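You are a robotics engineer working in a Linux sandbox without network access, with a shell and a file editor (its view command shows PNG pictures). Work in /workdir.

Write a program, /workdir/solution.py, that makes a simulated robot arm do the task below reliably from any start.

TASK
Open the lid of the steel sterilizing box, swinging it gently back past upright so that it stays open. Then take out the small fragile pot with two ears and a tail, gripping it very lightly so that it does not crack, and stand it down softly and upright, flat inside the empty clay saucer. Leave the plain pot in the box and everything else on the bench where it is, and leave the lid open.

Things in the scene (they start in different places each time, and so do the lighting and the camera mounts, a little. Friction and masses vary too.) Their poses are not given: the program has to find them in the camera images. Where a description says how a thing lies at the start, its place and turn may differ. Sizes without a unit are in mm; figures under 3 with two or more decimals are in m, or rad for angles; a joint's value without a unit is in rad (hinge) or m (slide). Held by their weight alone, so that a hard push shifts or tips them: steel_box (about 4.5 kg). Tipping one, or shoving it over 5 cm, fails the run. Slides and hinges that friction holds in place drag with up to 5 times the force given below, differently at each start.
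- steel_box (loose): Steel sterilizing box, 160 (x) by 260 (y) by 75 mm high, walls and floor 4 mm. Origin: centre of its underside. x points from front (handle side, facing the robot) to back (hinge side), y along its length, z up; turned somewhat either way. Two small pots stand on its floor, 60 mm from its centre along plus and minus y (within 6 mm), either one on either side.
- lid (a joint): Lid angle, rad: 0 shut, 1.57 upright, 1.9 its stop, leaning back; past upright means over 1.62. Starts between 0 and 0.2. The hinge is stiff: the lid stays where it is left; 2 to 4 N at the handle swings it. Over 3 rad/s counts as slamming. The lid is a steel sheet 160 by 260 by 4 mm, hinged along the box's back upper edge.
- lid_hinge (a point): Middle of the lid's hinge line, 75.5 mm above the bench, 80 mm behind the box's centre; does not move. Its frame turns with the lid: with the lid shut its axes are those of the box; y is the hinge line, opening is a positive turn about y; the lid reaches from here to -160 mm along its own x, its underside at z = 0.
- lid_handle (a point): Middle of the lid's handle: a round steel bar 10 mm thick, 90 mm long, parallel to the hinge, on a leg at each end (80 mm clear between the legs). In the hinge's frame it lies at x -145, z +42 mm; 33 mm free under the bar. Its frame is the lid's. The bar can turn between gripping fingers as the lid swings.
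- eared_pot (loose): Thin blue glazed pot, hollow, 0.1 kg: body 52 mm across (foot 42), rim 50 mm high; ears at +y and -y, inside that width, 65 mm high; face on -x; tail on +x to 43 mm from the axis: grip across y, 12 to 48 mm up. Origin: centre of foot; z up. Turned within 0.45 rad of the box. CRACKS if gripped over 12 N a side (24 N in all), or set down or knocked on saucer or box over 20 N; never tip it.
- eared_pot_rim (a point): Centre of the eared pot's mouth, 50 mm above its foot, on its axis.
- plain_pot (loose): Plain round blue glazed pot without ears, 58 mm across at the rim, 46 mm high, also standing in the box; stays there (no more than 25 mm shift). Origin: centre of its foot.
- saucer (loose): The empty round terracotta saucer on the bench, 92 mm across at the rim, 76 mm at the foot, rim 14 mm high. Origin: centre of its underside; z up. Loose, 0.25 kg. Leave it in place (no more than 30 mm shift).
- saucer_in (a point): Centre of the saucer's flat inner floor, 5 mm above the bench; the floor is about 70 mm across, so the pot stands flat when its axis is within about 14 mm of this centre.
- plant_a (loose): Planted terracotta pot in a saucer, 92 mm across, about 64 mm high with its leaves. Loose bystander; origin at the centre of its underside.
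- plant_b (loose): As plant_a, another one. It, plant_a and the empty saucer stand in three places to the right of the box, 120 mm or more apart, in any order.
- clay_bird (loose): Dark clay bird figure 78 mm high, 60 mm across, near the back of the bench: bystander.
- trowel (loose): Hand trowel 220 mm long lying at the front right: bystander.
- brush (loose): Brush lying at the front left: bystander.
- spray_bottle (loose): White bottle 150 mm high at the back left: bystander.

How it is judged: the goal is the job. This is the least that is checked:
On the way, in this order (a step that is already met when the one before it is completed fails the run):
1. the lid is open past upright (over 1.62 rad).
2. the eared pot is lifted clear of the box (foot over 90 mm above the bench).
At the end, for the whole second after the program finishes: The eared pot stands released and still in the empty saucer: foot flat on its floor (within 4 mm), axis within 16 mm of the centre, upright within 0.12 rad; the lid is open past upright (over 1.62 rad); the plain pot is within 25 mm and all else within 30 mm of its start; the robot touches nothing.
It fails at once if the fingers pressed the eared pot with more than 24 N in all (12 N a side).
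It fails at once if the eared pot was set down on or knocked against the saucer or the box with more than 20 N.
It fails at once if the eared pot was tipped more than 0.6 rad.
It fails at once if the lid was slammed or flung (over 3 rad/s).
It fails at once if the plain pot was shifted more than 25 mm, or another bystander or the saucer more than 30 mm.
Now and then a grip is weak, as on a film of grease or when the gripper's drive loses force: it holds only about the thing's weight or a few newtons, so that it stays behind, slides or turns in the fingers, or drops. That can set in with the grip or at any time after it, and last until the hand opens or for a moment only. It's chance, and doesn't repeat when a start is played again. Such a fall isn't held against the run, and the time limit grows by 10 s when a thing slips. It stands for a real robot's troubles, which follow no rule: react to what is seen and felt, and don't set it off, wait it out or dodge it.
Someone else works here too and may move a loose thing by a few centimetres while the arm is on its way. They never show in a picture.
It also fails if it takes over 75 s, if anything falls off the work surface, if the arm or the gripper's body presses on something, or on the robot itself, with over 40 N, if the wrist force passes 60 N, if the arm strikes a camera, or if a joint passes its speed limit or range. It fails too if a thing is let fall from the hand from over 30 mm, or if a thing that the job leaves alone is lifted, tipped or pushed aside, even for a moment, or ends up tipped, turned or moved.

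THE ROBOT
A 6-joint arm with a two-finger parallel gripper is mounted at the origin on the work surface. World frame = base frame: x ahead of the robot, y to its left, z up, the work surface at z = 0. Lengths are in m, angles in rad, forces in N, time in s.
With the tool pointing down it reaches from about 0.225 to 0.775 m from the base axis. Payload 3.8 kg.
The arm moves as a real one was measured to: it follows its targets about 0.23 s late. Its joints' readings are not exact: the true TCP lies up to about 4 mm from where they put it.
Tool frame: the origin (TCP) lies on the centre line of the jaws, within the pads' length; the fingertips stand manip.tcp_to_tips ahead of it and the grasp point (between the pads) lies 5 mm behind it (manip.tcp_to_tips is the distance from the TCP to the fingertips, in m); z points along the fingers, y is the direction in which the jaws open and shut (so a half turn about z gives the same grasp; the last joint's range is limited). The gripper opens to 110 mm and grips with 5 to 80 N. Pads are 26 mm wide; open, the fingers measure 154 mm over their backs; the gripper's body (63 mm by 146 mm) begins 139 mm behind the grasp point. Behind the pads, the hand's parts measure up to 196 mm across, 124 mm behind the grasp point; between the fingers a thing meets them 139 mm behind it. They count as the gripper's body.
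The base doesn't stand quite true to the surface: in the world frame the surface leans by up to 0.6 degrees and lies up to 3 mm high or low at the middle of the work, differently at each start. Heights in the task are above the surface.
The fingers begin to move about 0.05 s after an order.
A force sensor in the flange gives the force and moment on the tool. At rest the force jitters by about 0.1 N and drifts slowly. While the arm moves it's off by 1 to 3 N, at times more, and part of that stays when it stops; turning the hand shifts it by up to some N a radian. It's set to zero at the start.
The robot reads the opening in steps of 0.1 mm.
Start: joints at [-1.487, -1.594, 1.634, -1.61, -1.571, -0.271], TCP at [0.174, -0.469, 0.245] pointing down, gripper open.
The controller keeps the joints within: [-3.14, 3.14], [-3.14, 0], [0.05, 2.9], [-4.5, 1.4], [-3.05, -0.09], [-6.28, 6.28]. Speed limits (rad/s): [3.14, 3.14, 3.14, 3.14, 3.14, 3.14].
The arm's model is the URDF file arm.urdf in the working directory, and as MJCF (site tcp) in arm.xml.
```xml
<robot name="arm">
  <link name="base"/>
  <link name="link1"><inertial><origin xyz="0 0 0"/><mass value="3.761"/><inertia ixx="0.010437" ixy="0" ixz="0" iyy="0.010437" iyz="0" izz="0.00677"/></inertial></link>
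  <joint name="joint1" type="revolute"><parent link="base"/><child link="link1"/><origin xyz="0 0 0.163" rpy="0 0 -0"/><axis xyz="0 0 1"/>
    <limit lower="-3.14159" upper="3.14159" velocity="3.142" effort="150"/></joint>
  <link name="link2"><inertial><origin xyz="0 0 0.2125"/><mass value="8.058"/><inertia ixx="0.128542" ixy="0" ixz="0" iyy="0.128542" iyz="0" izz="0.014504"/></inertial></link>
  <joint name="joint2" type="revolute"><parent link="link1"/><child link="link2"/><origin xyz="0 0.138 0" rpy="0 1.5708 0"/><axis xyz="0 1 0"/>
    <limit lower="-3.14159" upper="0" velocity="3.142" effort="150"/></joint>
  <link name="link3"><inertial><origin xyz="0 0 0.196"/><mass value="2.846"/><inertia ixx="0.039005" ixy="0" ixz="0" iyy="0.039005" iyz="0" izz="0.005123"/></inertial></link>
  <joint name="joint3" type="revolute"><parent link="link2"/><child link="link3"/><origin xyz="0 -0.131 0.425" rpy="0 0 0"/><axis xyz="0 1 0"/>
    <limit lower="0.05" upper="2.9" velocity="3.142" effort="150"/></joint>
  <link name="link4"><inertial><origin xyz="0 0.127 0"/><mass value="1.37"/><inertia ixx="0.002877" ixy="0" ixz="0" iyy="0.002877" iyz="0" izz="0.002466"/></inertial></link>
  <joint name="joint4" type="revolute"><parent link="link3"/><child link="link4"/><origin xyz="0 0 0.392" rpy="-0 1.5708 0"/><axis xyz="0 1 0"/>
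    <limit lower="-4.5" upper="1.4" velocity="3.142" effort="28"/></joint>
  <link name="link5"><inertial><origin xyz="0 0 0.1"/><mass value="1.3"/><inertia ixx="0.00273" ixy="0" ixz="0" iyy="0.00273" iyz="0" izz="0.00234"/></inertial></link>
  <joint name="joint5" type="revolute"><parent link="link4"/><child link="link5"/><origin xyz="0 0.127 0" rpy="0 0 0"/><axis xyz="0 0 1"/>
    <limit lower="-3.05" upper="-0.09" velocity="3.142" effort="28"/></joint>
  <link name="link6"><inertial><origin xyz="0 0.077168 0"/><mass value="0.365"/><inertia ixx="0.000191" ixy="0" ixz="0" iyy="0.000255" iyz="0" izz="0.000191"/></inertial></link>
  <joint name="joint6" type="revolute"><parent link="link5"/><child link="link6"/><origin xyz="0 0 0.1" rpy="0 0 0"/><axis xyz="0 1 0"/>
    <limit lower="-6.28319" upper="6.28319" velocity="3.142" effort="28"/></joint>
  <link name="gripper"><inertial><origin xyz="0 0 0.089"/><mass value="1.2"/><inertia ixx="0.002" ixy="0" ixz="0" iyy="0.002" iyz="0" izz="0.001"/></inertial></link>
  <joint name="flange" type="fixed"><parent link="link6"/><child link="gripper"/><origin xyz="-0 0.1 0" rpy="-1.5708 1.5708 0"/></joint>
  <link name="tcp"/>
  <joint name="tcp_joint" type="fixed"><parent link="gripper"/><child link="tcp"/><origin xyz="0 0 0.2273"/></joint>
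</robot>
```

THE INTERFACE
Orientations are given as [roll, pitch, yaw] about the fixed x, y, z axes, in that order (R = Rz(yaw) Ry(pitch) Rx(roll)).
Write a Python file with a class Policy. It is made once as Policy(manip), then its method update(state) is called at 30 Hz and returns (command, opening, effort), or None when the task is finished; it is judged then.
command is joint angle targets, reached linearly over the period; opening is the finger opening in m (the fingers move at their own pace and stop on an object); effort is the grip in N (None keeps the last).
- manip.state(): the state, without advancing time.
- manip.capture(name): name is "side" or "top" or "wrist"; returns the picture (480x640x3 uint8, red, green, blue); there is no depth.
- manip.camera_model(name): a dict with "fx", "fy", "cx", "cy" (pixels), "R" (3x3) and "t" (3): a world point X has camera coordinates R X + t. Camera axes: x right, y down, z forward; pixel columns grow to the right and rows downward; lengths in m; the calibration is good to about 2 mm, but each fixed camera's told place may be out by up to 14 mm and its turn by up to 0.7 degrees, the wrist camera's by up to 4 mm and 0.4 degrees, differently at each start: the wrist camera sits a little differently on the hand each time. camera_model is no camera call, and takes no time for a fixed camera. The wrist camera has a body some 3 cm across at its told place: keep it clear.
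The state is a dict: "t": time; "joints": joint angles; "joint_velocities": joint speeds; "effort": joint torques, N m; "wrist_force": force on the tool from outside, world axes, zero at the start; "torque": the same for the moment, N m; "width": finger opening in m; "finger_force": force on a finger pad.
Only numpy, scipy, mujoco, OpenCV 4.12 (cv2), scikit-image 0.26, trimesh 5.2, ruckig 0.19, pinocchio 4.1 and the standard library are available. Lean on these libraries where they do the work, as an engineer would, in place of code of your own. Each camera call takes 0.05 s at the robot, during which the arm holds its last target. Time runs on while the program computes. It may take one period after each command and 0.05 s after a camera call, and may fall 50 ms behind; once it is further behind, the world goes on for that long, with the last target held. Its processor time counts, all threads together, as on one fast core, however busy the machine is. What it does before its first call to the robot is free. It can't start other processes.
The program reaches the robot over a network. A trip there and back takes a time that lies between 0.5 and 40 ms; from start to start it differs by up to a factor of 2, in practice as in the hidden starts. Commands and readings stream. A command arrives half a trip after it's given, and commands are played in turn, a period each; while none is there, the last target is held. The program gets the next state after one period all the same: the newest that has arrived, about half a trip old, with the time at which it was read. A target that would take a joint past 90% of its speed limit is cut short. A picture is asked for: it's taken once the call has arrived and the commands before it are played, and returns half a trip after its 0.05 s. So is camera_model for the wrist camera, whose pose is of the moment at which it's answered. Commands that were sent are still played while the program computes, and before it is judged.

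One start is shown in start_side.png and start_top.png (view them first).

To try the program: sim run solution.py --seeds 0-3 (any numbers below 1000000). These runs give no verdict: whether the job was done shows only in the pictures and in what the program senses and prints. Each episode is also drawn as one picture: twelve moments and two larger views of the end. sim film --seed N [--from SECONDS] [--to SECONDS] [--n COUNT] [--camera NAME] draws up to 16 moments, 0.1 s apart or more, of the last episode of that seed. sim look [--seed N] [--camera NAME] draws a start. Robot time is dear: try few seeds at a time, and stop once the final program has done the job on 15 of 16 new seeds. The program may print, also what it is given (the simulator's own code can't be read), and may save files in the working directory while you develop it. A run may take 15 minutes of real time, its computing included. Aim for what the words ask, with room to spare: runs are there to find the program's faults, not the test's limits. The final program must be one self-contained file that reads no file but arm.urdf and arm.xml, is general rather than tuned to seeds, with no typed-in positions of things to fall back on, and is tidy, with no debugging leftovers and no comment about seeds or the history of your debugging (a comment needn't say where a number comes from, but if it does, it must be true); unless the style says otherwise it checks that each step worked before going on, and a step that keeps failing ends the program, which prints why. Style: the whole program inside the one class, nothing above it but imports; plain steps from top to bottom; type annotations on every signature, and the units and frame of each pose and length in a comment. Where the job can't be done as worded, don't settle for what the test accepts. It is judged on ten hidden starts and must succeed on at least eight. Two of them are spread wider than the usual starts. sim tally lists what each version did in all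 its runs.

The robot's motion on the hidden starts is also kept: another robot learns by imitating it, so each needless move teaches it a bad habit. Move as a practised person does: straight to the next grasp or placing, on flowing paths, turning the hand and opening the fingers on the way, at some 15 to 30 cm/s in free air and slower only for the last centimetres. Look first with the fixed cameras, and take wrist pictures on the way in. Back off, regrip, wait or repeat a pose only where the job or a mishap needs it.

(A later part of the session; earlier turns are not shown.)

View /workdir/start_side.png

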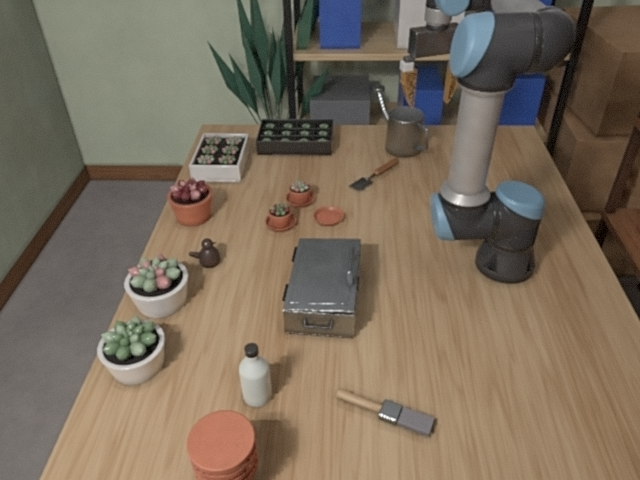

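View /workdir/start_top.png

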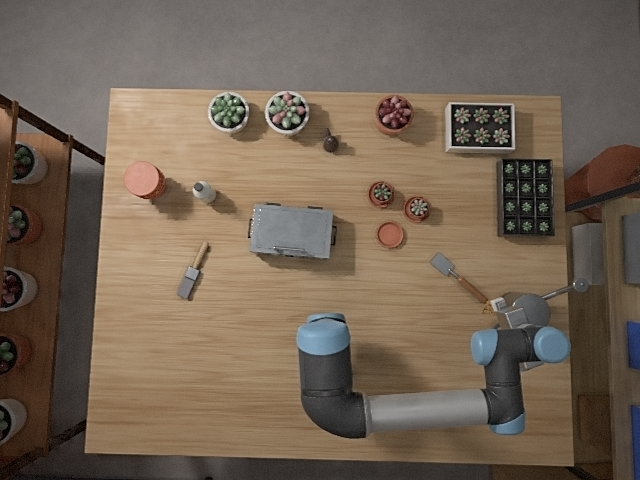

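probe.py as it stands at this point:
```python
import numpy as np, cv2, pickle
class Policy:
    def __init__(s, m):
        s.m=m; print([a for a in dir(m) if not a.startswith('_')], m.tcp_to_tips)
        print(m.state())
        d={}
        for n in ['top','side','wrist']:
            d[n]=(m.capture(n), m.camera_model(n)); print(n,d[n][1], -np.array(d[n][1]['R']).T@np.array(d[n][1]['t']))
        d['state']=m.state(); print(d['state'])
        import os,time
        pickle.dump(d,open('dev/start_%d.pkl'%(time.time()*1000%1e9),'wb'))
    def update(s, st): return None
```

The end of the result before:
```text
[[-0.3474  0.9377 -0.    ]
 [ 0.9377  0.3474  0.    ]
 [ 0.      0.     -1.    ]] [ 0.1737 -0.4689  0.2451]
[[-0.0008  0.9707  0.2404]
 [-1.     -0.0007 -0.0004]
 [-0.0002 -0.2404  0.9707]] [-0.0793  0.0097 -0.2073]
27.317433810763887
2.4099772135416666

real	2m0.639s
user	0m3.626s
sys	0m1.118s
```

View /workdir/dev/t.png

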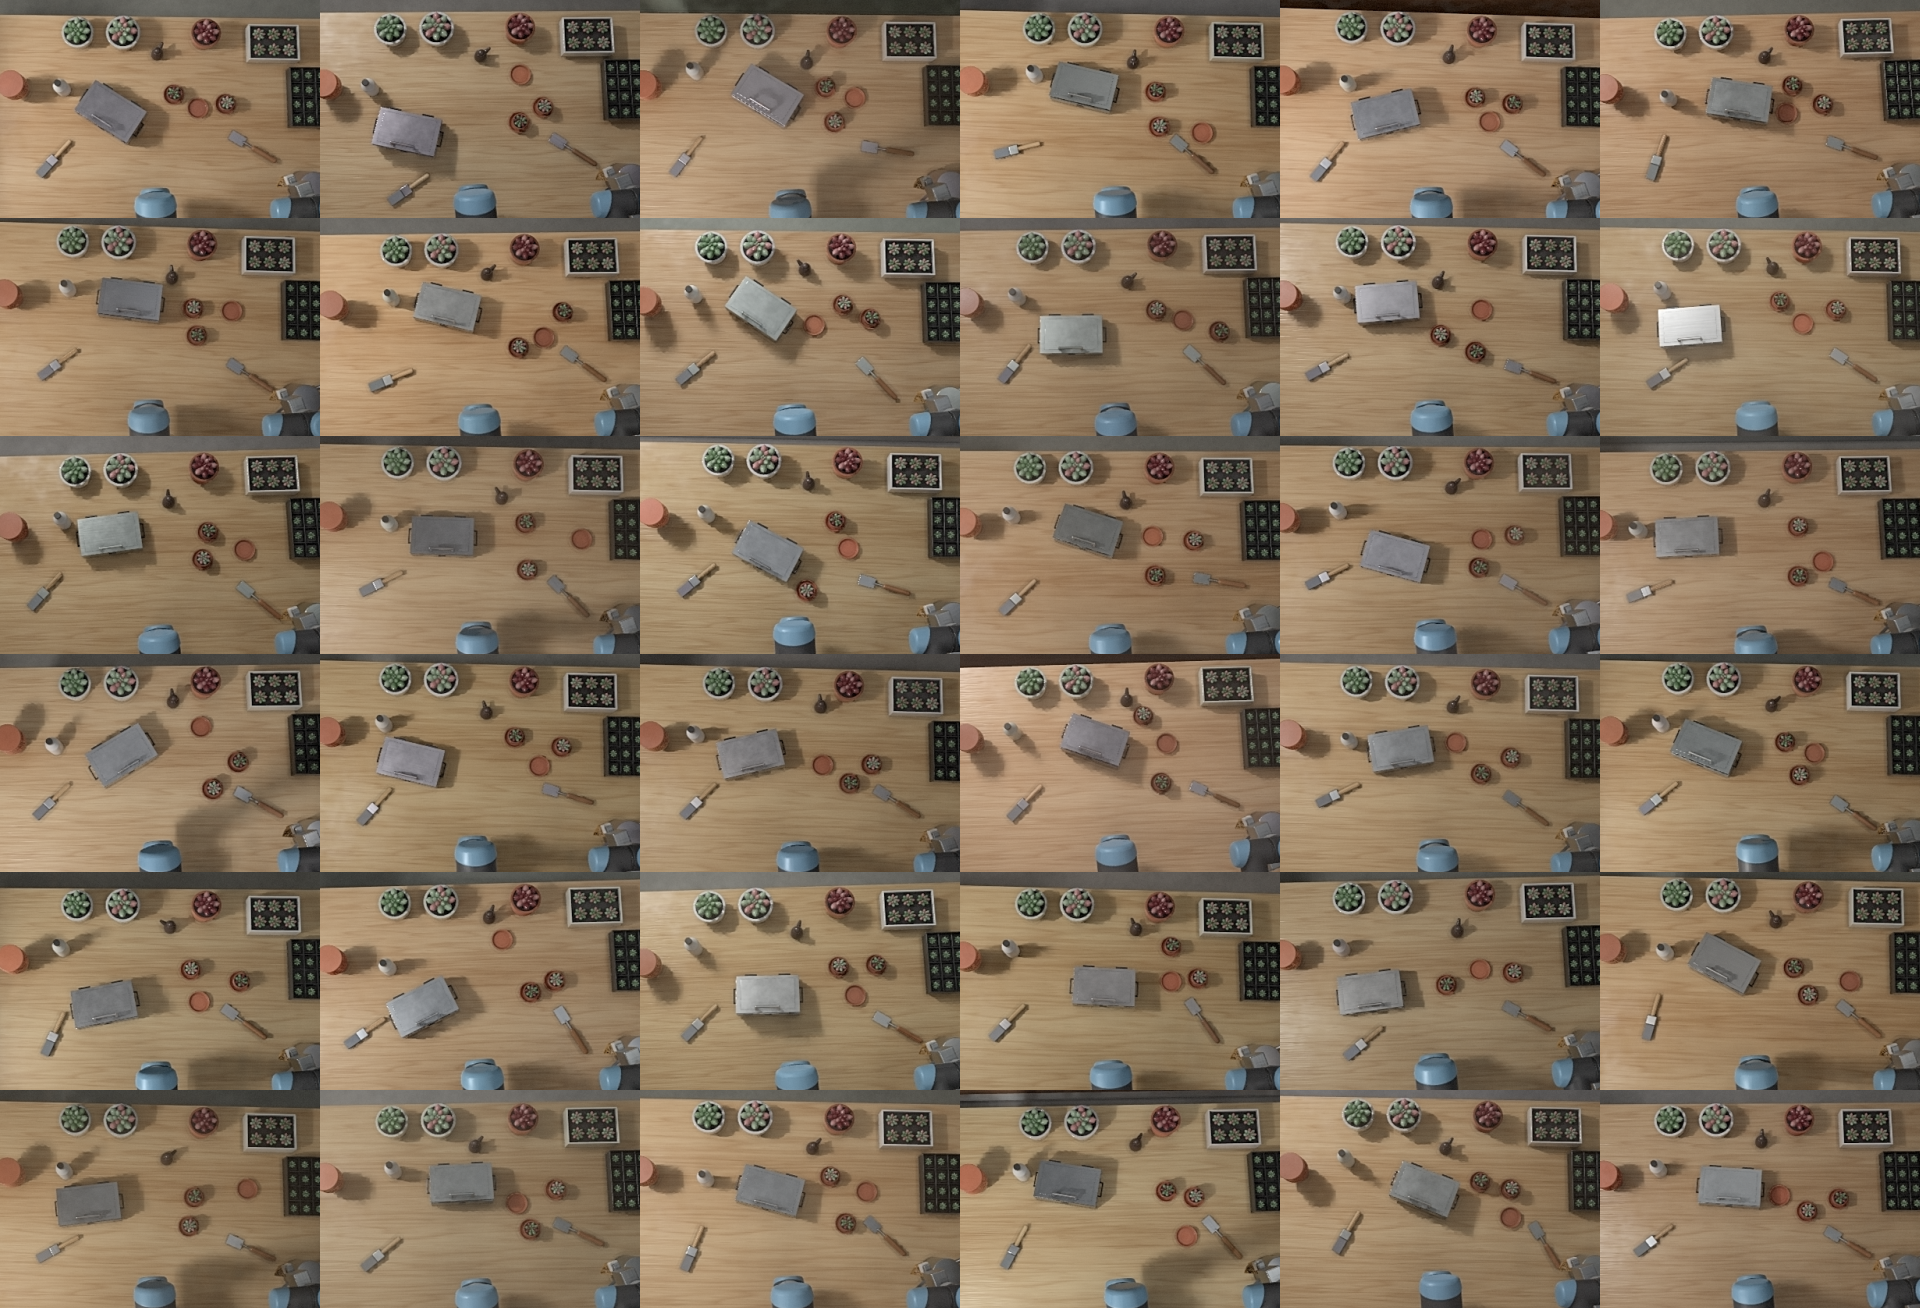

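```bash
cd /workdir; cat > dev/coarse.py <<'E'
import cv2,numpy as np,pickle,glob,time
cv2.setNumThreads(1)
d=pickle.load(open(sorted(glob.glob('dev/start*'))[1],'rb'));cam=d['top'][1]
def plan(img,cam,c,z,half,res):
    n=int(round(2*half/res))+1
    K=np.array([[cam['fx'],0,cam['cx']],[0,cam['fy'],cam['cy']],[0,0,1]])
    R=cam['R'];o=np.array([c[0]-half,c[1]-half,z])
    H=K@np.column_stack([R[:,0]*res,R[:,1]*res,R@o+cam['t']])
    return cv2.warpPerspective(img,H,(n,n),flags=cv2.INTER_LINEAR|cv2.WARP_INVERSE_MAP).astype(np.float32),o
def proj(cam,X):
    c=X@cam['R'].T+cam['t'];return c[...,:2]/c[...,2:]*[cam['fx'],cam['fy']]+[cam['cx'],cam['cy']]
out=[]
for s in range(40):
    im=cv2.imread(f'dev/look/top_{s}.png');img=im[:,:,::-1].copy()
    t=time.time()
    P,o=plan(img,cam,(0.5,0.0),0.09,0.5,0.005)
    warm=(P[...,0]-P[...,2])/(P.sum(2)+1)
    wood=np.median(warm[50:150,50:150]);grey=np.clip((wood-warm)/0.12,0,1)
    best=(-9,)
    g=np.mgrid[-36:37,-36:37]*0.005
    for yaw in np.arange(-1.2,1.21,0.1):
        u=np.abs(g[1]*np.cos(yaw)+g[0]*np.sin(yaw))-0.08;v=np.abs(-g[1]*np.sin(yaw)+g[0]*np.cos(yaw))-0.13
        e=np.maximum(u,v);k=(e<0)/(e<0).sum()-((e>0)&(e<.025))/((e>0)&(e<.025)).sum()
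        r=cv2.matchTemplate(grey.astype(np.float32),k.astype(np.float32),cv2.TM_CCORR);_,m,_,l=cv2.minMaxLoc(r)
        if m>best[0]:best=(m,o[0]+(l[0]+36)*.005,o[1]+(l[1]+36)*.005,yaw)
    t1=time.time()-t
    P,o=plan(img,cam,(0.5,-0.2),0.01,0.35,0.003)
    red=(P[...,0]-P[...,1])/(P.sum(2)+1);w=np.median(red);red=np.clip((red-w)/0.07,-1,1)
    r=np.hypot(*np.mgrid[-21:22,-21:22])*.003
    k=(r<.025)/(r<.025).sum()/2+(r<.045)/(r<.045).sum()/2-((r>.049)&(r<.063))/((r>.049)&(r<.063)).sum()
    R=cv2.filter2D(red.astype(np.float32),-1,k.astype(np.float32));_,m,_,l=cv2.minMaxLoc(R)
    sa=np.array([o[0]+l[0]*.003,o[1]+l[1]*.003,.01]);cv2.circle(R,l,20,0,-1)
    print(s,np.round(best,3),round(wood,2),round(t1,3),'|',np.round(sa[:2],3),round(m,2),round(R.max(),2))
    c,sn=np.cos(best[3]),np.sin(best[3])
    C=np.array([[best[1]+c*a-sn*b,best[2]+sn*a+c*b,.09] for a,b in[(-.08,-.13),(-.08,.13),(.08,.13),(.08,-.13)]])
    cv2.polylines(im,[proj(cam,C).round().astype(np.int32)],True,(0,255,0));cv2.circle(im,tuple(proj(cam,sa).round().astype(int)),3,(255,0,0),-1)
    out.append(im[120:310,200:480])
cv2.imwrite('dev/t.png',np.vstack([np.hstack(out[k:k+5]) for k in range(0,40,5)]))
E
python dev/coarse.py
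python -c "
import cv2,numpy as np
o=[]
for s in range(12):
  i=cv2.imread(f'dev/look/wrist_{s}.png');o.append(cv2.resize(np.hstack([i[240:330,190:260],i[240:330,405:475]]),None,fx=3.3,fy=3.3,interpolation=cv2.INTER_CUBIC))
cv2.imwrite('dev/s.png',np.vstack([np.hstack(o[k:k+4]) for k in range(0,12,4)]))"
```

View /workdir/dev/s.png

```text
0 [ 0.815  0.6    0.215 -0.5  ] 0.15 0.027 | [ 0.507 -0.271] 0.78 0.6
1 [0.83  0.425 0.29  0.7  ] 0.15 0.013 | [ 0.642 -0.238] 0.75 0.54
2 [ 0.878  0.595  0.225 -0.3  ] 0.15 0.011 | [ 0.51  -0.364] 0.75 0.54
3 [ 0.881  0.48   0.11  -0.3  ] 0.14 0.011 | [ 0.849 -0.223] 0.7 0.69
4 [ 0.871  0.505  0.21  -0.6  ] 0.15 0.011 | [ 0.522 -0.169] 0.76 0.49
5 [ 0.829  0.42   0.31  -0.2  ] 0.14 0.011 | [ 0.669 -0.184] 0.83 0.7
6 [ 0.842  0.57   0.14  -0.6  ] 0.14 0.011 | [ 0.567 -0.244] 0.69 0.52
7 [ 0.801  0.61   0.15  -0.3  ] 0.16 0.011 | [ 0.408 -0.355] 0.68 0.51
8 [0.86  0.495 0.23  0.2  ] 0.14 0.01 | [ 0.462 -0.217] 0.8 0.54
9 [ 0.888  0.55   0.09  -0.2  ] 0.15 0.011 | [ 0.501 -0.118] 0.63 0.49
10 [ 0.855  0.63   0.125 -0.1  ] 0.15 0.011 | [ 0.585 -0.319] 0.71 0.7
11 [ 0.867  0.6    0.14  -0.3  ] 0.16 0.011 | [ 0.468 -0.277] 0.75 0.47
12 [ 0.869  0.595  0.165 -0.6  ] 0.14 0.011 | [ 0.525 -0.064] 0.64 0.51
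13 [0.82  0.485 0.21  0.   ] 0.15 0.011 | [ 0.849 -0.19 ] 0.74 0.72
14 [0.836 0.62  0.22  0.   ] 0.14 0.011 | [ 0.849 -0.193] 0.8 0.76
15 [0.763 0.52  0.295 0.   ] 0.14 0.012 | [ 0.531 -0.187] 0.74 0.73
16 [0.892 0.56  0.215 0.1  ] 0.15 0.011 | [ 0.489 -0.37 ] 0.75 0.49
17 [ 0.854  0.555  0.16  -0.1  ] 0.13 0.011 | [ 0.537 -0.445] 0.76 0.62
18 [ 0.871  0.49   0.14  -0.5  ] 0.14 0.011 | [ 0.849 -0.214] 0.77 0.71
19 [ 0.826  0.575  0.135 -0.3  ] 0.16 0.011 | [ 0.555 -0.145] 0.92 0.48
20 [ 0.825  0.47   0.19  -0.3  ] 0.15 0.011 | [ 0.543 -0.184] 0.73 0.65
21 [0.823 0.55  0.31  0.   ] 0.14 0.011 | [ 0.441 -0.274] 0.81 0.52
22 [0.863 0.55  0.165 0.5  ] 0.13 0.012 | [ 0.681 -0.187] 0.85 0.71
23 [ 0.825  0.52   0.29  -0.3  ] 0.15 0.011 | [ 0.501 -0.262] 0.78 0.73
24 [0.874 0.555 0.21  0.2  ] 0.15 0.011 | [ 0.51  -0.103] 0.73 0.49
25 [ 0.857  0.61   0.105 -0.4  ] 0.14 0.012 | [ 0.603 -0.208] 0.74 0.67
26 [0.859 0.575 0.165 0.1  ] 0.14 0.012 | [ 0.609 -0.073] 0.68 0.55
27 [ 0.849  0.58   0.225 -0.4  ] 0.15 0.011 | [ 0.561 -0.244] 0.76 0.63
28 [0.809 0.42  0.24  0.2  ] 0.14 0.012 | [ 0.426 -0.169] 0.84 0.5
29 [0.805 0.41  0.245 0.4  ] 0.14 0.012 | [ 0.705 -0.106] 0.84 0.61
30 [0.844 0.455 0.14  0.   ] 0.14 0.011 | [ 0.45  -0.241] 0.79 0.48
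31 [ 0.881  0.49   0.07  -0.1  ] 0.15 0.011 | [ 0.513 -0.226] 0.62 0.43
32 [0.815 0.47  0.295 0.1  ] 0.14 0.011 | [ 0.57  -0.178] 0.69 0.59
33 [ 0.791  0.59   0.15  -0.5  ] 0.16 0.011 | [ 0.51  -0.394] 0.92 0.67
34 [0.852 0.495 0.3   0.1  ] 0.15 0.011 | [ 0.558 -0.385] 0.74 0.53
35 [0.851 0.58  0.08  0.   ] 0.13 0.011 | [ 0.498 -0.163] 0.71 0.61
36 [ 0.874  0.55   0.125 -0.3  ] 0.14 0.011 | [ 0.546 -0.295] 0.74 0.67
37 [ 0.822  0.58   0.22  -0.2  ] 0.14 0.012 | [ 0.354 -0.283] 0.76 0.56
38 [ 0.89   0.555  0.065 -0.4  ] 0.14 0.011 | [ 0.432 -0.307] 0.84 0.79
39 [ 0.892  0.565  0.125 -0.1  ] 0.14 0.011 | [ 0.534 -0.088] 0.61 0.55
```

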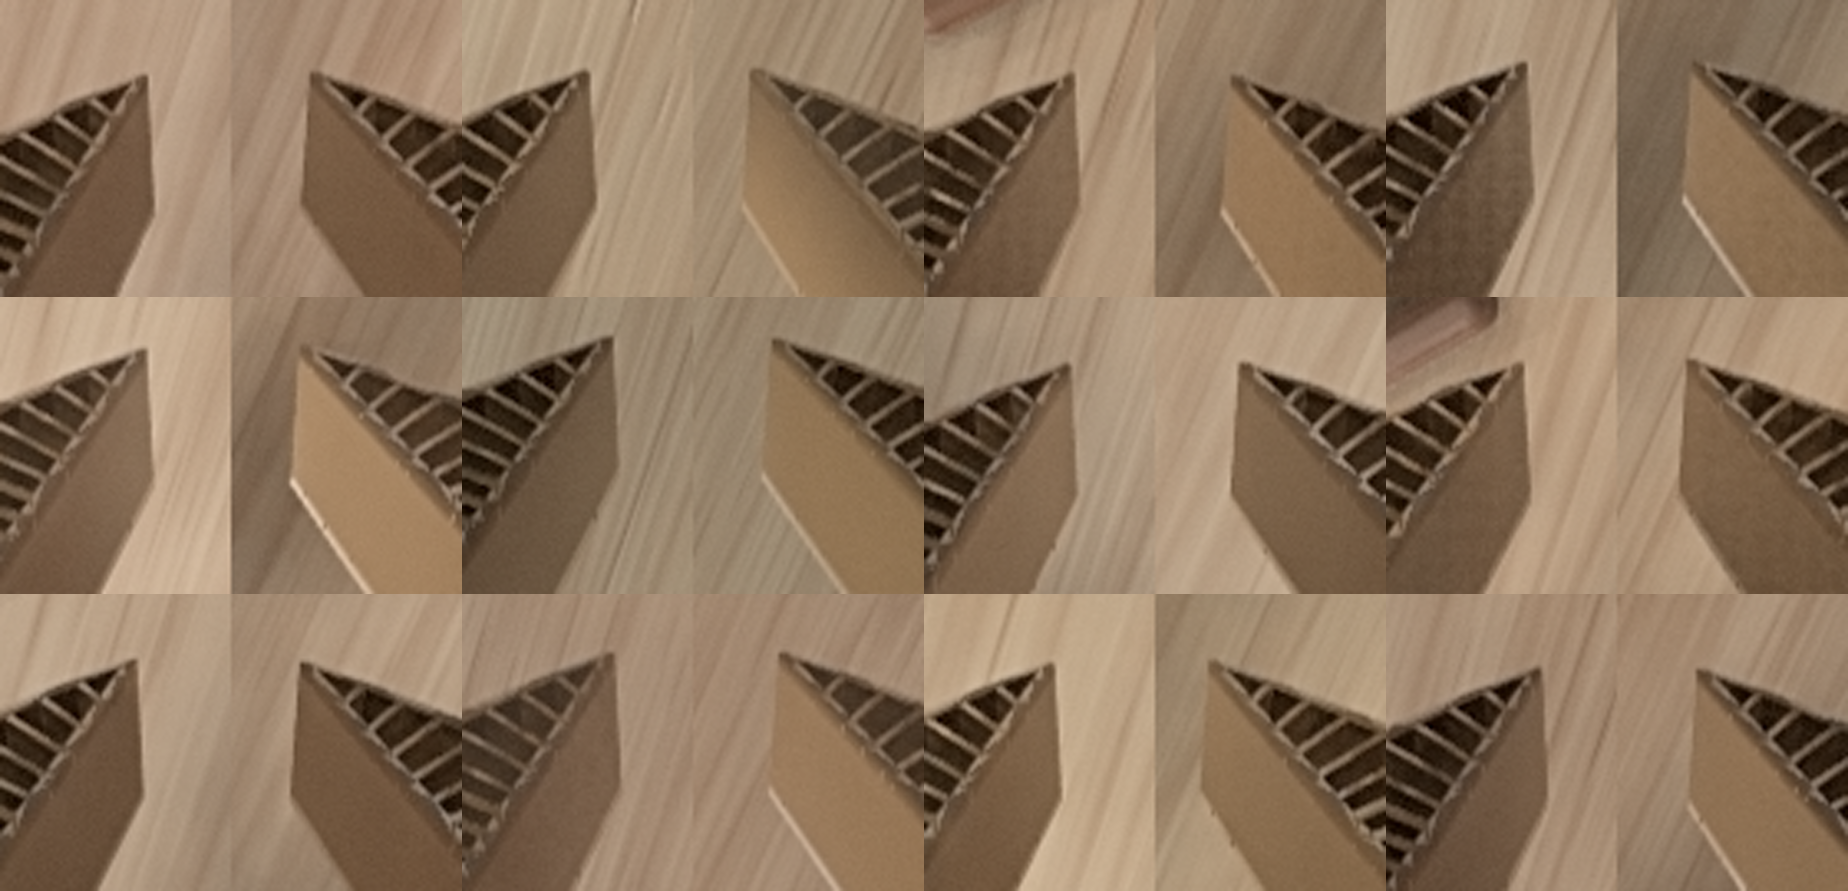

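```bash
cd /workdir; cat > probe.py <<'E'
import numpy as np, cv2, pickle, mujoco, time
from scipy.spatial.transform import Rotation as Rot
def plan(img,cam,c,z,half,res):
    n=int(round(2*half/res))+1
    K=np.array([[cam['fx'],0,cam['cx']],[0,cam['fy'],cam['cy']],[0,0,1]])
    R=cam['R'];o=np.array([c[0]-half,c[1]-half,z])
    H=K@np.column_stack([R[:,0]*res,R[:,1]*res,R@o+cam['t']])
    return cv2.warpPerspective(img,H,(n,n),flags=cv2.INTER_LINEAR|cv2.WARP_INVERSE_MAP).astype(np.float32),o
class Policy:
    def __init__(s, m):
        s.m=m; s.M=mujoco.MjModel.from_xml_path('arm.xml'); s.D=mujoco.MjData(s.M)
        s.log={'st':[],'pics':[]}; s.g=s.run()
    def ik(s,p):
        R=(Rot.from_euler('z',p[3])*Rot.from_euler('x',np.pi)).as_matrix()
        for _ in range(3):
            s.D.qpos[:]=s.q;mujoco.mj_kinematics(s.M,s.D);mujoco.mj_comPos(s.M,s.D)
            J=np.zeros((6,6));mujoco.mj_jacSite(s.M,s.D,J[:3],J[3:],0)
            e=np.r_[p[:3]-s.D.site_xpos[0],Rot.from_matrix(R@s.D.site_xmat[0].reshape(3,3).T).as_rotvec()]
            s.q=s.q+np.linalg.solve(J,e)
        return s.q
    def pic(s,n):
        a=s.m.state();i=s.m.capture(n);b=s.m.state();c=s.m.camera_model(n);d=s.m.state()
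        s.log['pics'].append(dict(name=n,img=i,cam=c,before=a,after=b,after2=d));print(n,a['t'],b['t'],d['t']);return i,c
    def run(s):
        s.q=s.st['joints'].copy()
        img,cam=s.pic('top');s.pic('side');s.pic('wrist')
        P,o=plan(img,cam,(0.5,0.0),0.09,0.5,0.005)
        warm=(P[...,0]-P[...,2])/(P.sum(2)+1)
        wood=np.median(warm[50:150,50:150]);grey=np.clip((wood-warm)/0.12,0,1)
        best=(-9,);g=np.mgrid[-36:37,-36:37]*0.005
        for yaw in np.arange(-1.2,1.21,0.05):
            u=np.abs(g[1]*np.cos(yaw)+g[0]*np.sin(yaw))-0.08;v=np.abs(-g[1]*np.sin(yaw)+g[0]*np.cos(yaw))-0.13
            e=np.maximum(u,v);k=(e<0)/(e<0).sum()-((e>0)&(e<.025))/((e>0)&(e<.025)).sum()
            r=cv2.matchTemplate(grey.astype(np.float32),k.astype(np.float32),cv2.TM_CCORR);_,m,_,l=cv2.minMaxLoc(r)
            if m>best[0]:best=(m,o[0]+(l[0]+36)*.005,o[1]+(l[1]+36)*.005,yaw)
        print(best);s.log['box']=best[1:];_,x,y,yaw=best
        a=np.array([0.1737,-0.4689,0.2451,1.925]);b=np.array([x-.06*np.cos(yaw),y-.06*np.sin(yaw),0.27,yaw+np.pi/2])
        sm=lambda u:u*u*(3-2*u)
        for k in range(1,91):
            yield s.ik(a+(b-a)*sm(k/90)),0.11 if k<70 else 0.06,20
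            if k in(45,62,72,84):s.pic('wrist')
        for k in range(15): yield s.q,0.06,20
        s.pic('wrist');c=b.copy();c[2]=0.195
        for k in range(1,21):
            yield s.ik(b+(c-b)*sm(k/20)),0.06,20
            if k==16:s.pic('wrist')
        for k in range(20): yield s.q,0.06,20
        s.pic('wrist');s.pic('side')
        pickle.dump(s.log,open('dev/app_%d.pkl'%(x*1000),'wb'))
    def update(s, st):
        s.st=st;c=next(s.g,None);s.log['st'].append((st,c));return c
E
sim run probe.py --seeds 0-2; ls dev
python -c "
import cv2,numpy as np,pickle,glob
o=[]
for f in sorted(glob.glob('dev/app*')):
  d=pickle.load(open(f,'rb'));o.append(np.hstack([d['pics'][k]['img'][:,:,::-1] for k in (4,5,7,9)]))
cv2.imwrite('dev/s.png',cv2.resize(np.vstack(o),None,fx=.78,fy=.78,interpolation=cv2.INTER_AREA))"
```

View /workdir/dev/s.png

```text
seed 0: ran (6.96 s)
  peaks (forces smoothed over 0.04 s; joint_speed as a share of its limit): {'wrist_N': 1.9, 'joint_speed': 0.44}
  printed:
    top 0.0 0.0583 0.0583
    side 0.0583 0.1167 0.1167
    wrist 0.1167 0.1833 0.2
    (0.8437118530273438, np.float64(0.615), np.float64(0.19000000000000006), np.float64(-0.4499999999999993))
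    wrist 1.7 1.7583 1.775
    wrist 2.3417 2.4083 2.425
    wrist 2.7583 2.825 2.8417
    wrist 3.2417 3.3083 3.3167
    wrist 4.0167 4.0833 4.1
    wrist 4.6333 4.6917 4.7083
    wrist 5.5083 5.575 5.5833
    side 5.5833 5.65 5.65
seed 1: ran (6.92 s)
  peaks (forces smoothed over 0.04 s; joint_speed as a share of its limit): {'wrist_N': 1.88, 'joint_speed': 0.39}
  printed:
    top 0.0 0.0583 0.0583
    side 0.0583 0.1167 0.1167
    wrist 0.1167 0.1833 0.1917
    (0.8447587490081787, np.float64(0.425), np.float64(0.29000000000000004), np.float64(0.6500000000000017))
    wrist 1.6917 1.7583 1.7667
    wrist 2.3333 2.4 2.4083
    wrist 2.7417 2.8083 2.8167
    wrist 3.2167 3.2833 3.2917
    wrist 3.9917 4.0583 4.0667
    wrist 4.6 4.6667 4.675
    wrist 5.475 5.5417 5.55
    side 5.55 5.6167 5.6167
seed 2: ran (6.92 s)
  peaks (forces smoothed over 0.04 s; joint_speed as a share of its limit): {'wrist_N': 2.03, 'joint_speed': 0.42}
  printed:
    top 0.0 0.0583 0.0583
    side 0.0583 0.125 0.125
    wrist 0.125 0.1833 0.2
    (0.873945415019989, np.float64(0.615), np.float64(0.20499999999999996), np.float64(-0.29999999999999916))
    wrist 1.7 1.7667 1.7833
    wrist 2.35 2.4167 2.425
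    wrist 2.7583 2.825 2.8333
    wrist 3.2333 3.3 3.3083
    wrist 4.0083 4.075 4.0833
    wrist 4.6167 4.6833 4.6917
    wrist 5.4917 5.55 5.5667
    side 5.5667 5.625 5.625
seed 0 drawn, picture: /workdir/pics/film_5_0.png
seed 1 drawn, picture: /workdir/pics/film_5_1.png
seed 2 drawn, picture: /workdir/pics/film_5_2.png
3 run
app_425.pkl
app_615.pkl
coarse.py
look
s.png
start_221357637.pkl
start_221357652.pkl
t.png
```

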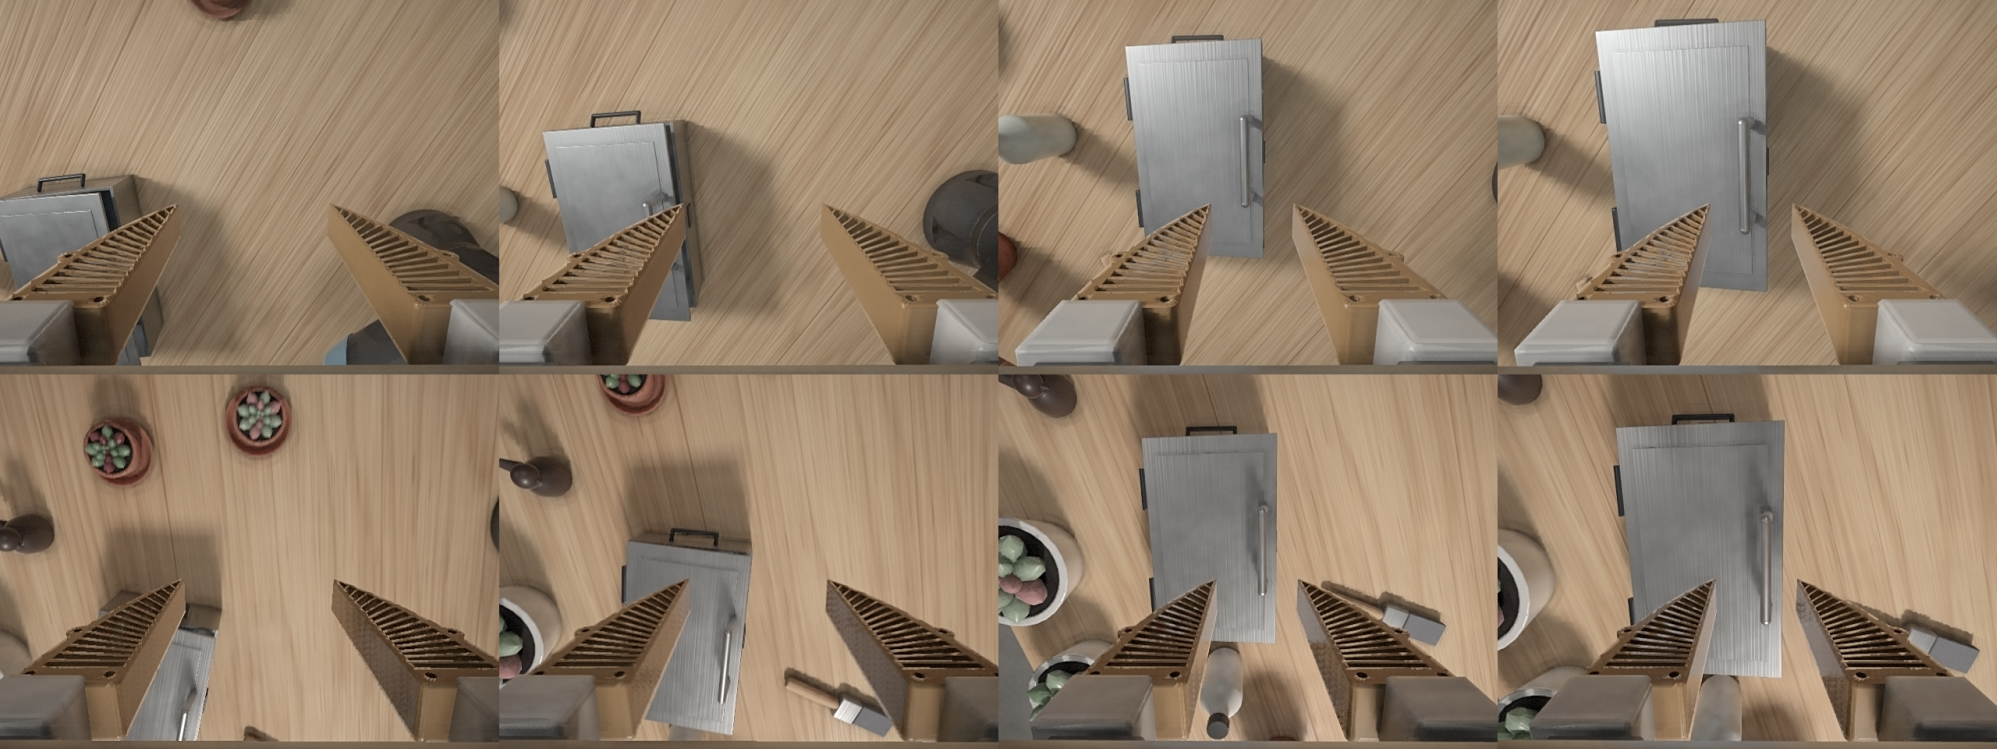

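```bash
cd /workdir; cat > dev/lidfit.py <<'E'
import cv2,numpy as np,pickle,glob,time,mujoco
from scipy.optimize import least_squares
from scipy.spatial.transform import Rotation as Rot
np.set_printoptions(precision=4,suppress=True,linewidth=160)
M=mujoco.MjModel.from_xml_path('arm.xml');D=mujoco.MjData(M)
def fk(q):
    D.qpos[:]=q;mujoco.mj_kinematics(M,D);return D.site_xmat[0].reshape(3,3).copy(),D.site_xpos[0].copy()
def proj(cam,X):
    c=X@cam['R'].T+cam['t'];return c[...,:2]/c[...,2:]*[cam['fx'],cam['fy']]+[cam['cx'],cam['cy']]
def lid(p,P):
    x,y,z,yaw,th=p
    Q=Rot.from_euler('y',th).apply(P)+[.08,0,.0755];return Rot.from_euler('z',yaw).apply(Q)+[x,y,z]
C=np.array([[0,-.13,.004],[0,.13,.004],[-.16,.13,.004],[-.16,-.13,.004]])
u=np.linspace(.04,.96,24)[:,None]
P=np.vstack([C[i]*(1-u)+C[(i+1)%4]*u for i in range(4)]);T=np.vstack([np.tile((C[(i+1)%4]-C[i])*.01,(24,1)) for i in range(4)])
def fit(img,cam,p,w,dbg=False):
    I=img.astype(np.float32);p0=p.copy()
    for R in (24,10,4,3):
        a=proj(cam,lid(p,P));t=proj(cam,lid(p,P+T))-a;t/=np.linalg.norm(t,axis=1,keepdims=True);n=np.c_[t[:,1],-t[:,0]]
        if ((a-a.mean(0))*n).sum()<0:n=-n
        s=np.arange(-R-2,R+3);X=(a[:,None]+s[None,:,None]*n[:,None]).astype(np.float32)
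        pr=sum(cv2.remap(I,X+(k*t[:,None]).astype(np.float32),None,cv2.INTER_LINEAR) for k in(-2,0,2))/3
        warm=(pr[...,0]-pr[...,2])/(pr.sum(2)+30)
        g=(warm[:,4:]-warm[:,:-4])/.1+np.abs(np.log(pr.sum(2)[:,3:-1]/pr.sum(2)[:,1:-3]))
        k=g.argmax(1);d=np.abs(a[:,0]-332)-w*890
        ok=(g.max(1)>.35)&~((d>-12)&(a[:,1]>245+.4*d))&(a[:,1]>5)&(a[:,1]<460)
        e=a+n*(k-R)[:,None]
        f=lambda p:np.r_[((proj(cam,lid(p,P[ok]))-e[ok])*n[ok]).sum(1),(p[2])/.005]
        r=least_squares(f,p,loss='soft_l1' if R>5 else 'cauchy',f_scale=1,x_scale=[1,1,1,8,8],max_nfev=15);p=r.x
    return p,(np.abs(r.fun[:-1])<1.2).sum(),ok.sum(),e[ok],np.std(r.fun[:-1])
if __name__=='__main__':
  o=[]
  for f in sorted(glob.glob('dev/app*')):
    d=pickle.load(open(f,'rb'));w0=d['pics'][2];R,p=fk(w0['after2']['joints'])
    Rc=w0['cam']['R']@R;tc=w0['cam']['R']@p+w0['cam']['t']
    S=[s for s,c in d['st']]+[k[n] for k in d['pics'] for n in('after','after2')];S.sort(key=lambda s:s['t'])
    ts=np.array([s['t'] for s in S]);Q=np.array([s['joints'] for s in S])
    def camat(t):
        R,p=fk([np.interp(t,ts,Q[:,j]) for j in range(6)]);c=dict(w0['cam']);c['R']=Rc@R.T;c['t']=tc-c['R']@p;return c
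    p=np.array([d['box'][0],d['box'][1],0,d['box'][2],.1])
    for k in (7,9,8,6,5):
        pic=d['pics'][k];print(k,'before',pic['before']['t'],pic['after']['t'])
        for dt in ((0,) if k in(7,9) else (-.06,-.04,-.02,0)):
            cam=camat(pic['after']['t']+dt);t=time.time();r=fit(pic['img'],cam,p,pic['after']['width'])
            if k==7:r=fit(pic['img'],cam,r[0],pic['after']['width']);p=r[0]
            print('  ',dt,r[0],r[1],r[2],round(r[4],2),'handle',lid(r[0],np.array([-.145,0,.042])),round(time.time()-t,3))
        im=pic['img'][:,:,::-1].copy();cv2.polylines(im,[(16*proj(cam,lid(r[0],C))).round().astype(np.int32)],True,(0,255,0),1,cv2.LINE_AA,4)
        cv2.polylines(im,[(16*proj(cam,lid(r[0],np.array([[-.145,-.045,.042],[-.145,.045,.042]])))).round().astype(np.int32)],False,(0,0,255),1,cv2.LINE_AA,4)
        if k in(9,7,5):o.append(im)
    # lag
    cm=np.array([c[0] for s,c in d['st'] if c]);tt=np.array([s['t'] for s,c in d['st'] if c]);jj=np.array([s['joints'] for s,c in d['st'] if c])
    print(np.c_[tt,cm[:,0],jj[:,0],np.array([s['joint_velocities'][0] for s,c in d['st'] if c]),np.array([s['wrist_force'] for s,c in d['st'] if c]),[s['width'] for s,c in d['st'] if c]][40:104:2] if '425' in f else '')
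  cv2.imwrite('dev/s.png',np.vstack([np.hstack(o[:3]),np.hstack(o[3:])]))
E
python dev/lidfit.py
```

View /workdir/dev/s.png

```text
7 before 3.9917 4.0583
   0 [0.4409 0.2782 0.002  0.6723 0.175 ] 68 75 0.78 handle [0.3975 0.2437 0.1441] 0.037
9 before 5.475 5.5417
   0 [0.441  0.2782 0.0022 0.6704 0.1716] 71 74 0.57 handle [0.3973 0.2436 0.1439] 0.016
8 before 4.6 4.6667
   -0.06 [0.4407 0.2782 0.0037 0.6714 0.174 ] 70 74 0.66 handle [0.3972 0.2436 0.1457] 0.013
   -0.04 [0.4408 0.2781 0.0006 0.6707 0.1729] 70 74 0.66 handle [0.3973 0.2436 0.1424] 0.014
   -0.02 [ 0.4408  0.2782 -0.002   0.6693  0.1756] 72 74 0.72 handle [0.3973 0.2438 0.1401] 0.013
   0 [ 0.4408  0.2781 -0.0047  0.6711  0.1725] 71 74 0.65 handle [0.3972 0.2435 0.137 ] 0.014
6 before 3.2167 3.2833
   -0.06 [0.4401 0.2764 0.0026 0.6727 0.1697] 64 69 0.8 handle [0.3964 0.2416 0.144 ] 0.015
   -0.04 [0.4409 0.2796 0.0025 0.6744 0.1697] 64 70 0.87 handle [0.3973 0.2447 0.1439] 0.016
   -0.02 [0.4417 0.2829 0.0027 0.6749 0.1685] 65 69 0.74 handle [0.398  0.248  0.1439] 0.016
   0 [0.4424 0.286  0.0024 0.6761 0.1718] 62 69 0.91 handle [0.399  0.2512 0.144 ] 0.015
5 before 2.7417 2.8083
   -0.06 [0.4408 0.2759 0.     0.6734 0.143 ] 44 47 0.67 handle [0.3958 0.24   0.1378] 0.013
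   -0.04 [ 0.4421  0.2814 -0.0001  0.6752  0.1412] 44 47 0.67 handle [0.3971 0.2454 0.1374] 0.014
   -0.02 [0.4431 0.2867 0.0002 0.6771 0.1441] 45 47 0.59 handle [0.3983 0.2507 0.1381] 0.014
   0 [ 0.4445  0.2924 -0.0001  0.6789  0.139 ] 44 47 0.69 handle [0.3995 0.2561 0.1371] 0.014
[[ 1.525  -0.9915 -1.2071  0.6631  0.7121  0.2367  0.3161  0.11  ]
 [ 1.5917 -0.92   -1.1602  0.7443 -0.5396  1.7683 -0.8821  0.11  ]
 [ 1.6583 -0.8426 -1.1075  0.8341  0.123   1.4927 -1.1343  0.11  ]
 [ 1.8    -0.7604 -0.9779  0.8923  0.5531  3.1862  1.2102  0.11  ]
 [ 1.8667 -0.6746 -0.9253  0.7338  0.1759  1.3372  2.2499  0.11  ]
 [ 1.9333 -0.587  -0.8737  0.8358  1.4504  0.274  -0.7279  0.11  ]
 [ 2.     -0.4994 -0.8129  0.9858  0.4552  0.0031 -0.4701  0.11  ]
 [ 2.0667 -0.4134 -0.7428  1.1092 -0.0038  0.271  -0.3109  0.11  ]
 [ 2.1333 -0.3306 -0.6658  1.1907 -0.8265  1.9753 -0.3834  0.11  ]
 [ 2.2    -0.2522 -0.5849  1.2331  1.7125  1.2162 -1.2101  0.11  ]
 [ 2.2667 -0.1789 -0.5023  1.2362  1.6912  0.4213  0.7827  0.11  ]
 [ 2.3333 -0.1112 -0.4204  1.2163  1.0297  0.5586  0.4438  0.11  ]
 [ 2.475  -0.0494 -0.263   0.871   1.7071  2.4409 -0.3586  0.11  ]
 [ 2.5417  0.0065 -0.2097  0.7697  0.4936  1.3521  0.0154  0.11  ]
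 [ 2.6083  0.0567 -0.1579  0.7872  0.4011  0.882   0.8806  0.11  ]
 [ 2.675   0.1013 -0.1048  0.8013  1.4673  0.5131  0.7147  0.11  ]
 [ 2.7417  0.1407 -0.0519  0.7813  0.5698 -0.0756  1.2186  0.1052]
 [ 2.8833  0.1751  0.0477  0.5437  0.544   2.7542  0.3819  0.0652]
 [ 2.95    0.2048  0.0807  0.472  -0.1428  0.5439  0.1369  0.0612]
 [ 3.0167  0.2299  0.1117  0.4611  1.2049  0.8149 -0.1667  0.0603]
 [ 3.0833  0.2507  0.1422  0.4513  0.7252  0.603  -0.804   0.0601]
 [ 3.15    0.2672  0.1714  0.4235  1.4272  1.2652  0.4465  0.06  ]
 [ 3.2167  0.2797  0.1983  0.3809  1.6831  1.7257 -0.3872  0.06  ]
 [ 3.3583  0.2881  0.2432  0.2301  0.2599  2.184  -0.2995  0.06  ]
 [ 3.425   0.2923  0.2566  0.1772  1.7188  2.0056 -0.017   0.06  ]
 [ 3.4917  0.2928  0.2676  0.1512  1.3868  1.0512 -0.9523  0.06  ]
 [ 3.5583  0.2928  0.2765  0.1148  1.1254  1.3406 -0.4293  0.06  ]
 [ 3.625   0.2928  0.2829  0.0781  1.441   1.1685 -0.712   0.06  ]
 [ 3.6917  0.2928  0.287   0.0499  0.7876  0.9921 -0.5304  0.06  ]
 [ 3.7583  0.2928  0.2895  0.0279  1.0926  1.3693 -0.9759  0.06  ]
 [ 3.825   0.2928  0.2909  0.0157  1.0007  1.5624 -0.8886  0.06  ]
 [ 3.8917  0.2928  0.2917  0.0101  1.0417  1.2586 -0.2024  0.06  ]]
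7 before 4.0083 4.075
   0 [ 0.6048  0.2081  0.0017 -0.283   0.1276] 69 76 0.95 handle [0.5486 0.2244 0.1373] 0.028
9 before 5.4917 5.55
   0 [ 0.605   0.2081  0.0013 -0.2835  0.1284] 73 73 0.43 handle [0.5489 0.2245 0.137 ] 0.013
8 before 4.6167 4.6833
   -0.06 [ 0.6048  0.2082  0.0011 -0.2829  0.1283] 73 75 0.6 handle [0.5487 0.2245 0.1368] 0.013
   -0.04 [ 0.6048  0.2082 -0.0018 -0.2828  0.1271] 73 75 0.59 handle [0.5486 0.2245 0.1338] 0.014
   -0.02 [ 0.6047  0.2082 -0.0047 -0.2828  0.128 ] 73 75 0.6 handle [0.5486 0.2245 0.131 ] 0.016
   0 [ 0.6047  0.2082 -0.0076 -0.2826  0.1262] 74 75 0.57 handle [0.5485 0.2246 0.1278] 0.015
6 before 3.2333 3.3
   -0.06 [ 0.6046  0.208   0.0019 -0.2823  0.1289] 66 71 0.89 handle [0.5485 0.2243 0.1377] 0.011
   -0.04 [ 0.6063  0.2109  0.0021 -0.2852  0.1283] 66 71 0.88 handle [0.5502 0.2273 0.1378] 0.014
   -0.02 [ 0.6078  0.2136  0.0018 -0.2886  0.1327] 67 71 0.8 handle [0.552  0.2301 0.1381] 0.017
   0 [ 0.6095  0.2164  0.0015 -0.2914  0.1317] 67 71 0.79 handle [0.5537 0.2331 0.1377] 0.015
5 before 2.7583 2.825
   -0.06 [ 0.604   0.2062  0.0085 -0.2848  0.0937] 51 57 0.96 handle [0.546  0.2232 0.1393] 0.019
   -0.04 [ 0.6077  0.2097  0.0134 -0.2896  0.067 ] 52 57 0.91 handle [0.5484 0.2274 0.1405] 0.017
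   -0.02 [ 0.6106  0.2148  0.0092 -0.2937  0.0903] 52 57 0.86 handle [0.5526 0.2324 0.1396] 0.019
   0 [ 0.6137  0.2193  0.0091 -0.2989  0.0928] 53 57 0.8 handle [0.5559 0.2371 0.1398] 0.019

/workdir/dev/lidfit.py:24: RuntimeWarning: invalid value encountered in divide
  g=(warm[:,4:]-warm[:,:-4])/.1+np.abs(np.log(pr.sum(2)[:,3:-1]/pr.sum(2)[:,1:-3]))
/workdir/dev/lidfit.py:24: RuntimeWarning: divide by zero encountered in log
  g=(warm[:,4:]-warm[:,:-4])/.1+np.abs(np.log(pr.sum(2)[:,3:-1]/pr.sum(2)[:,1:-3]))
```

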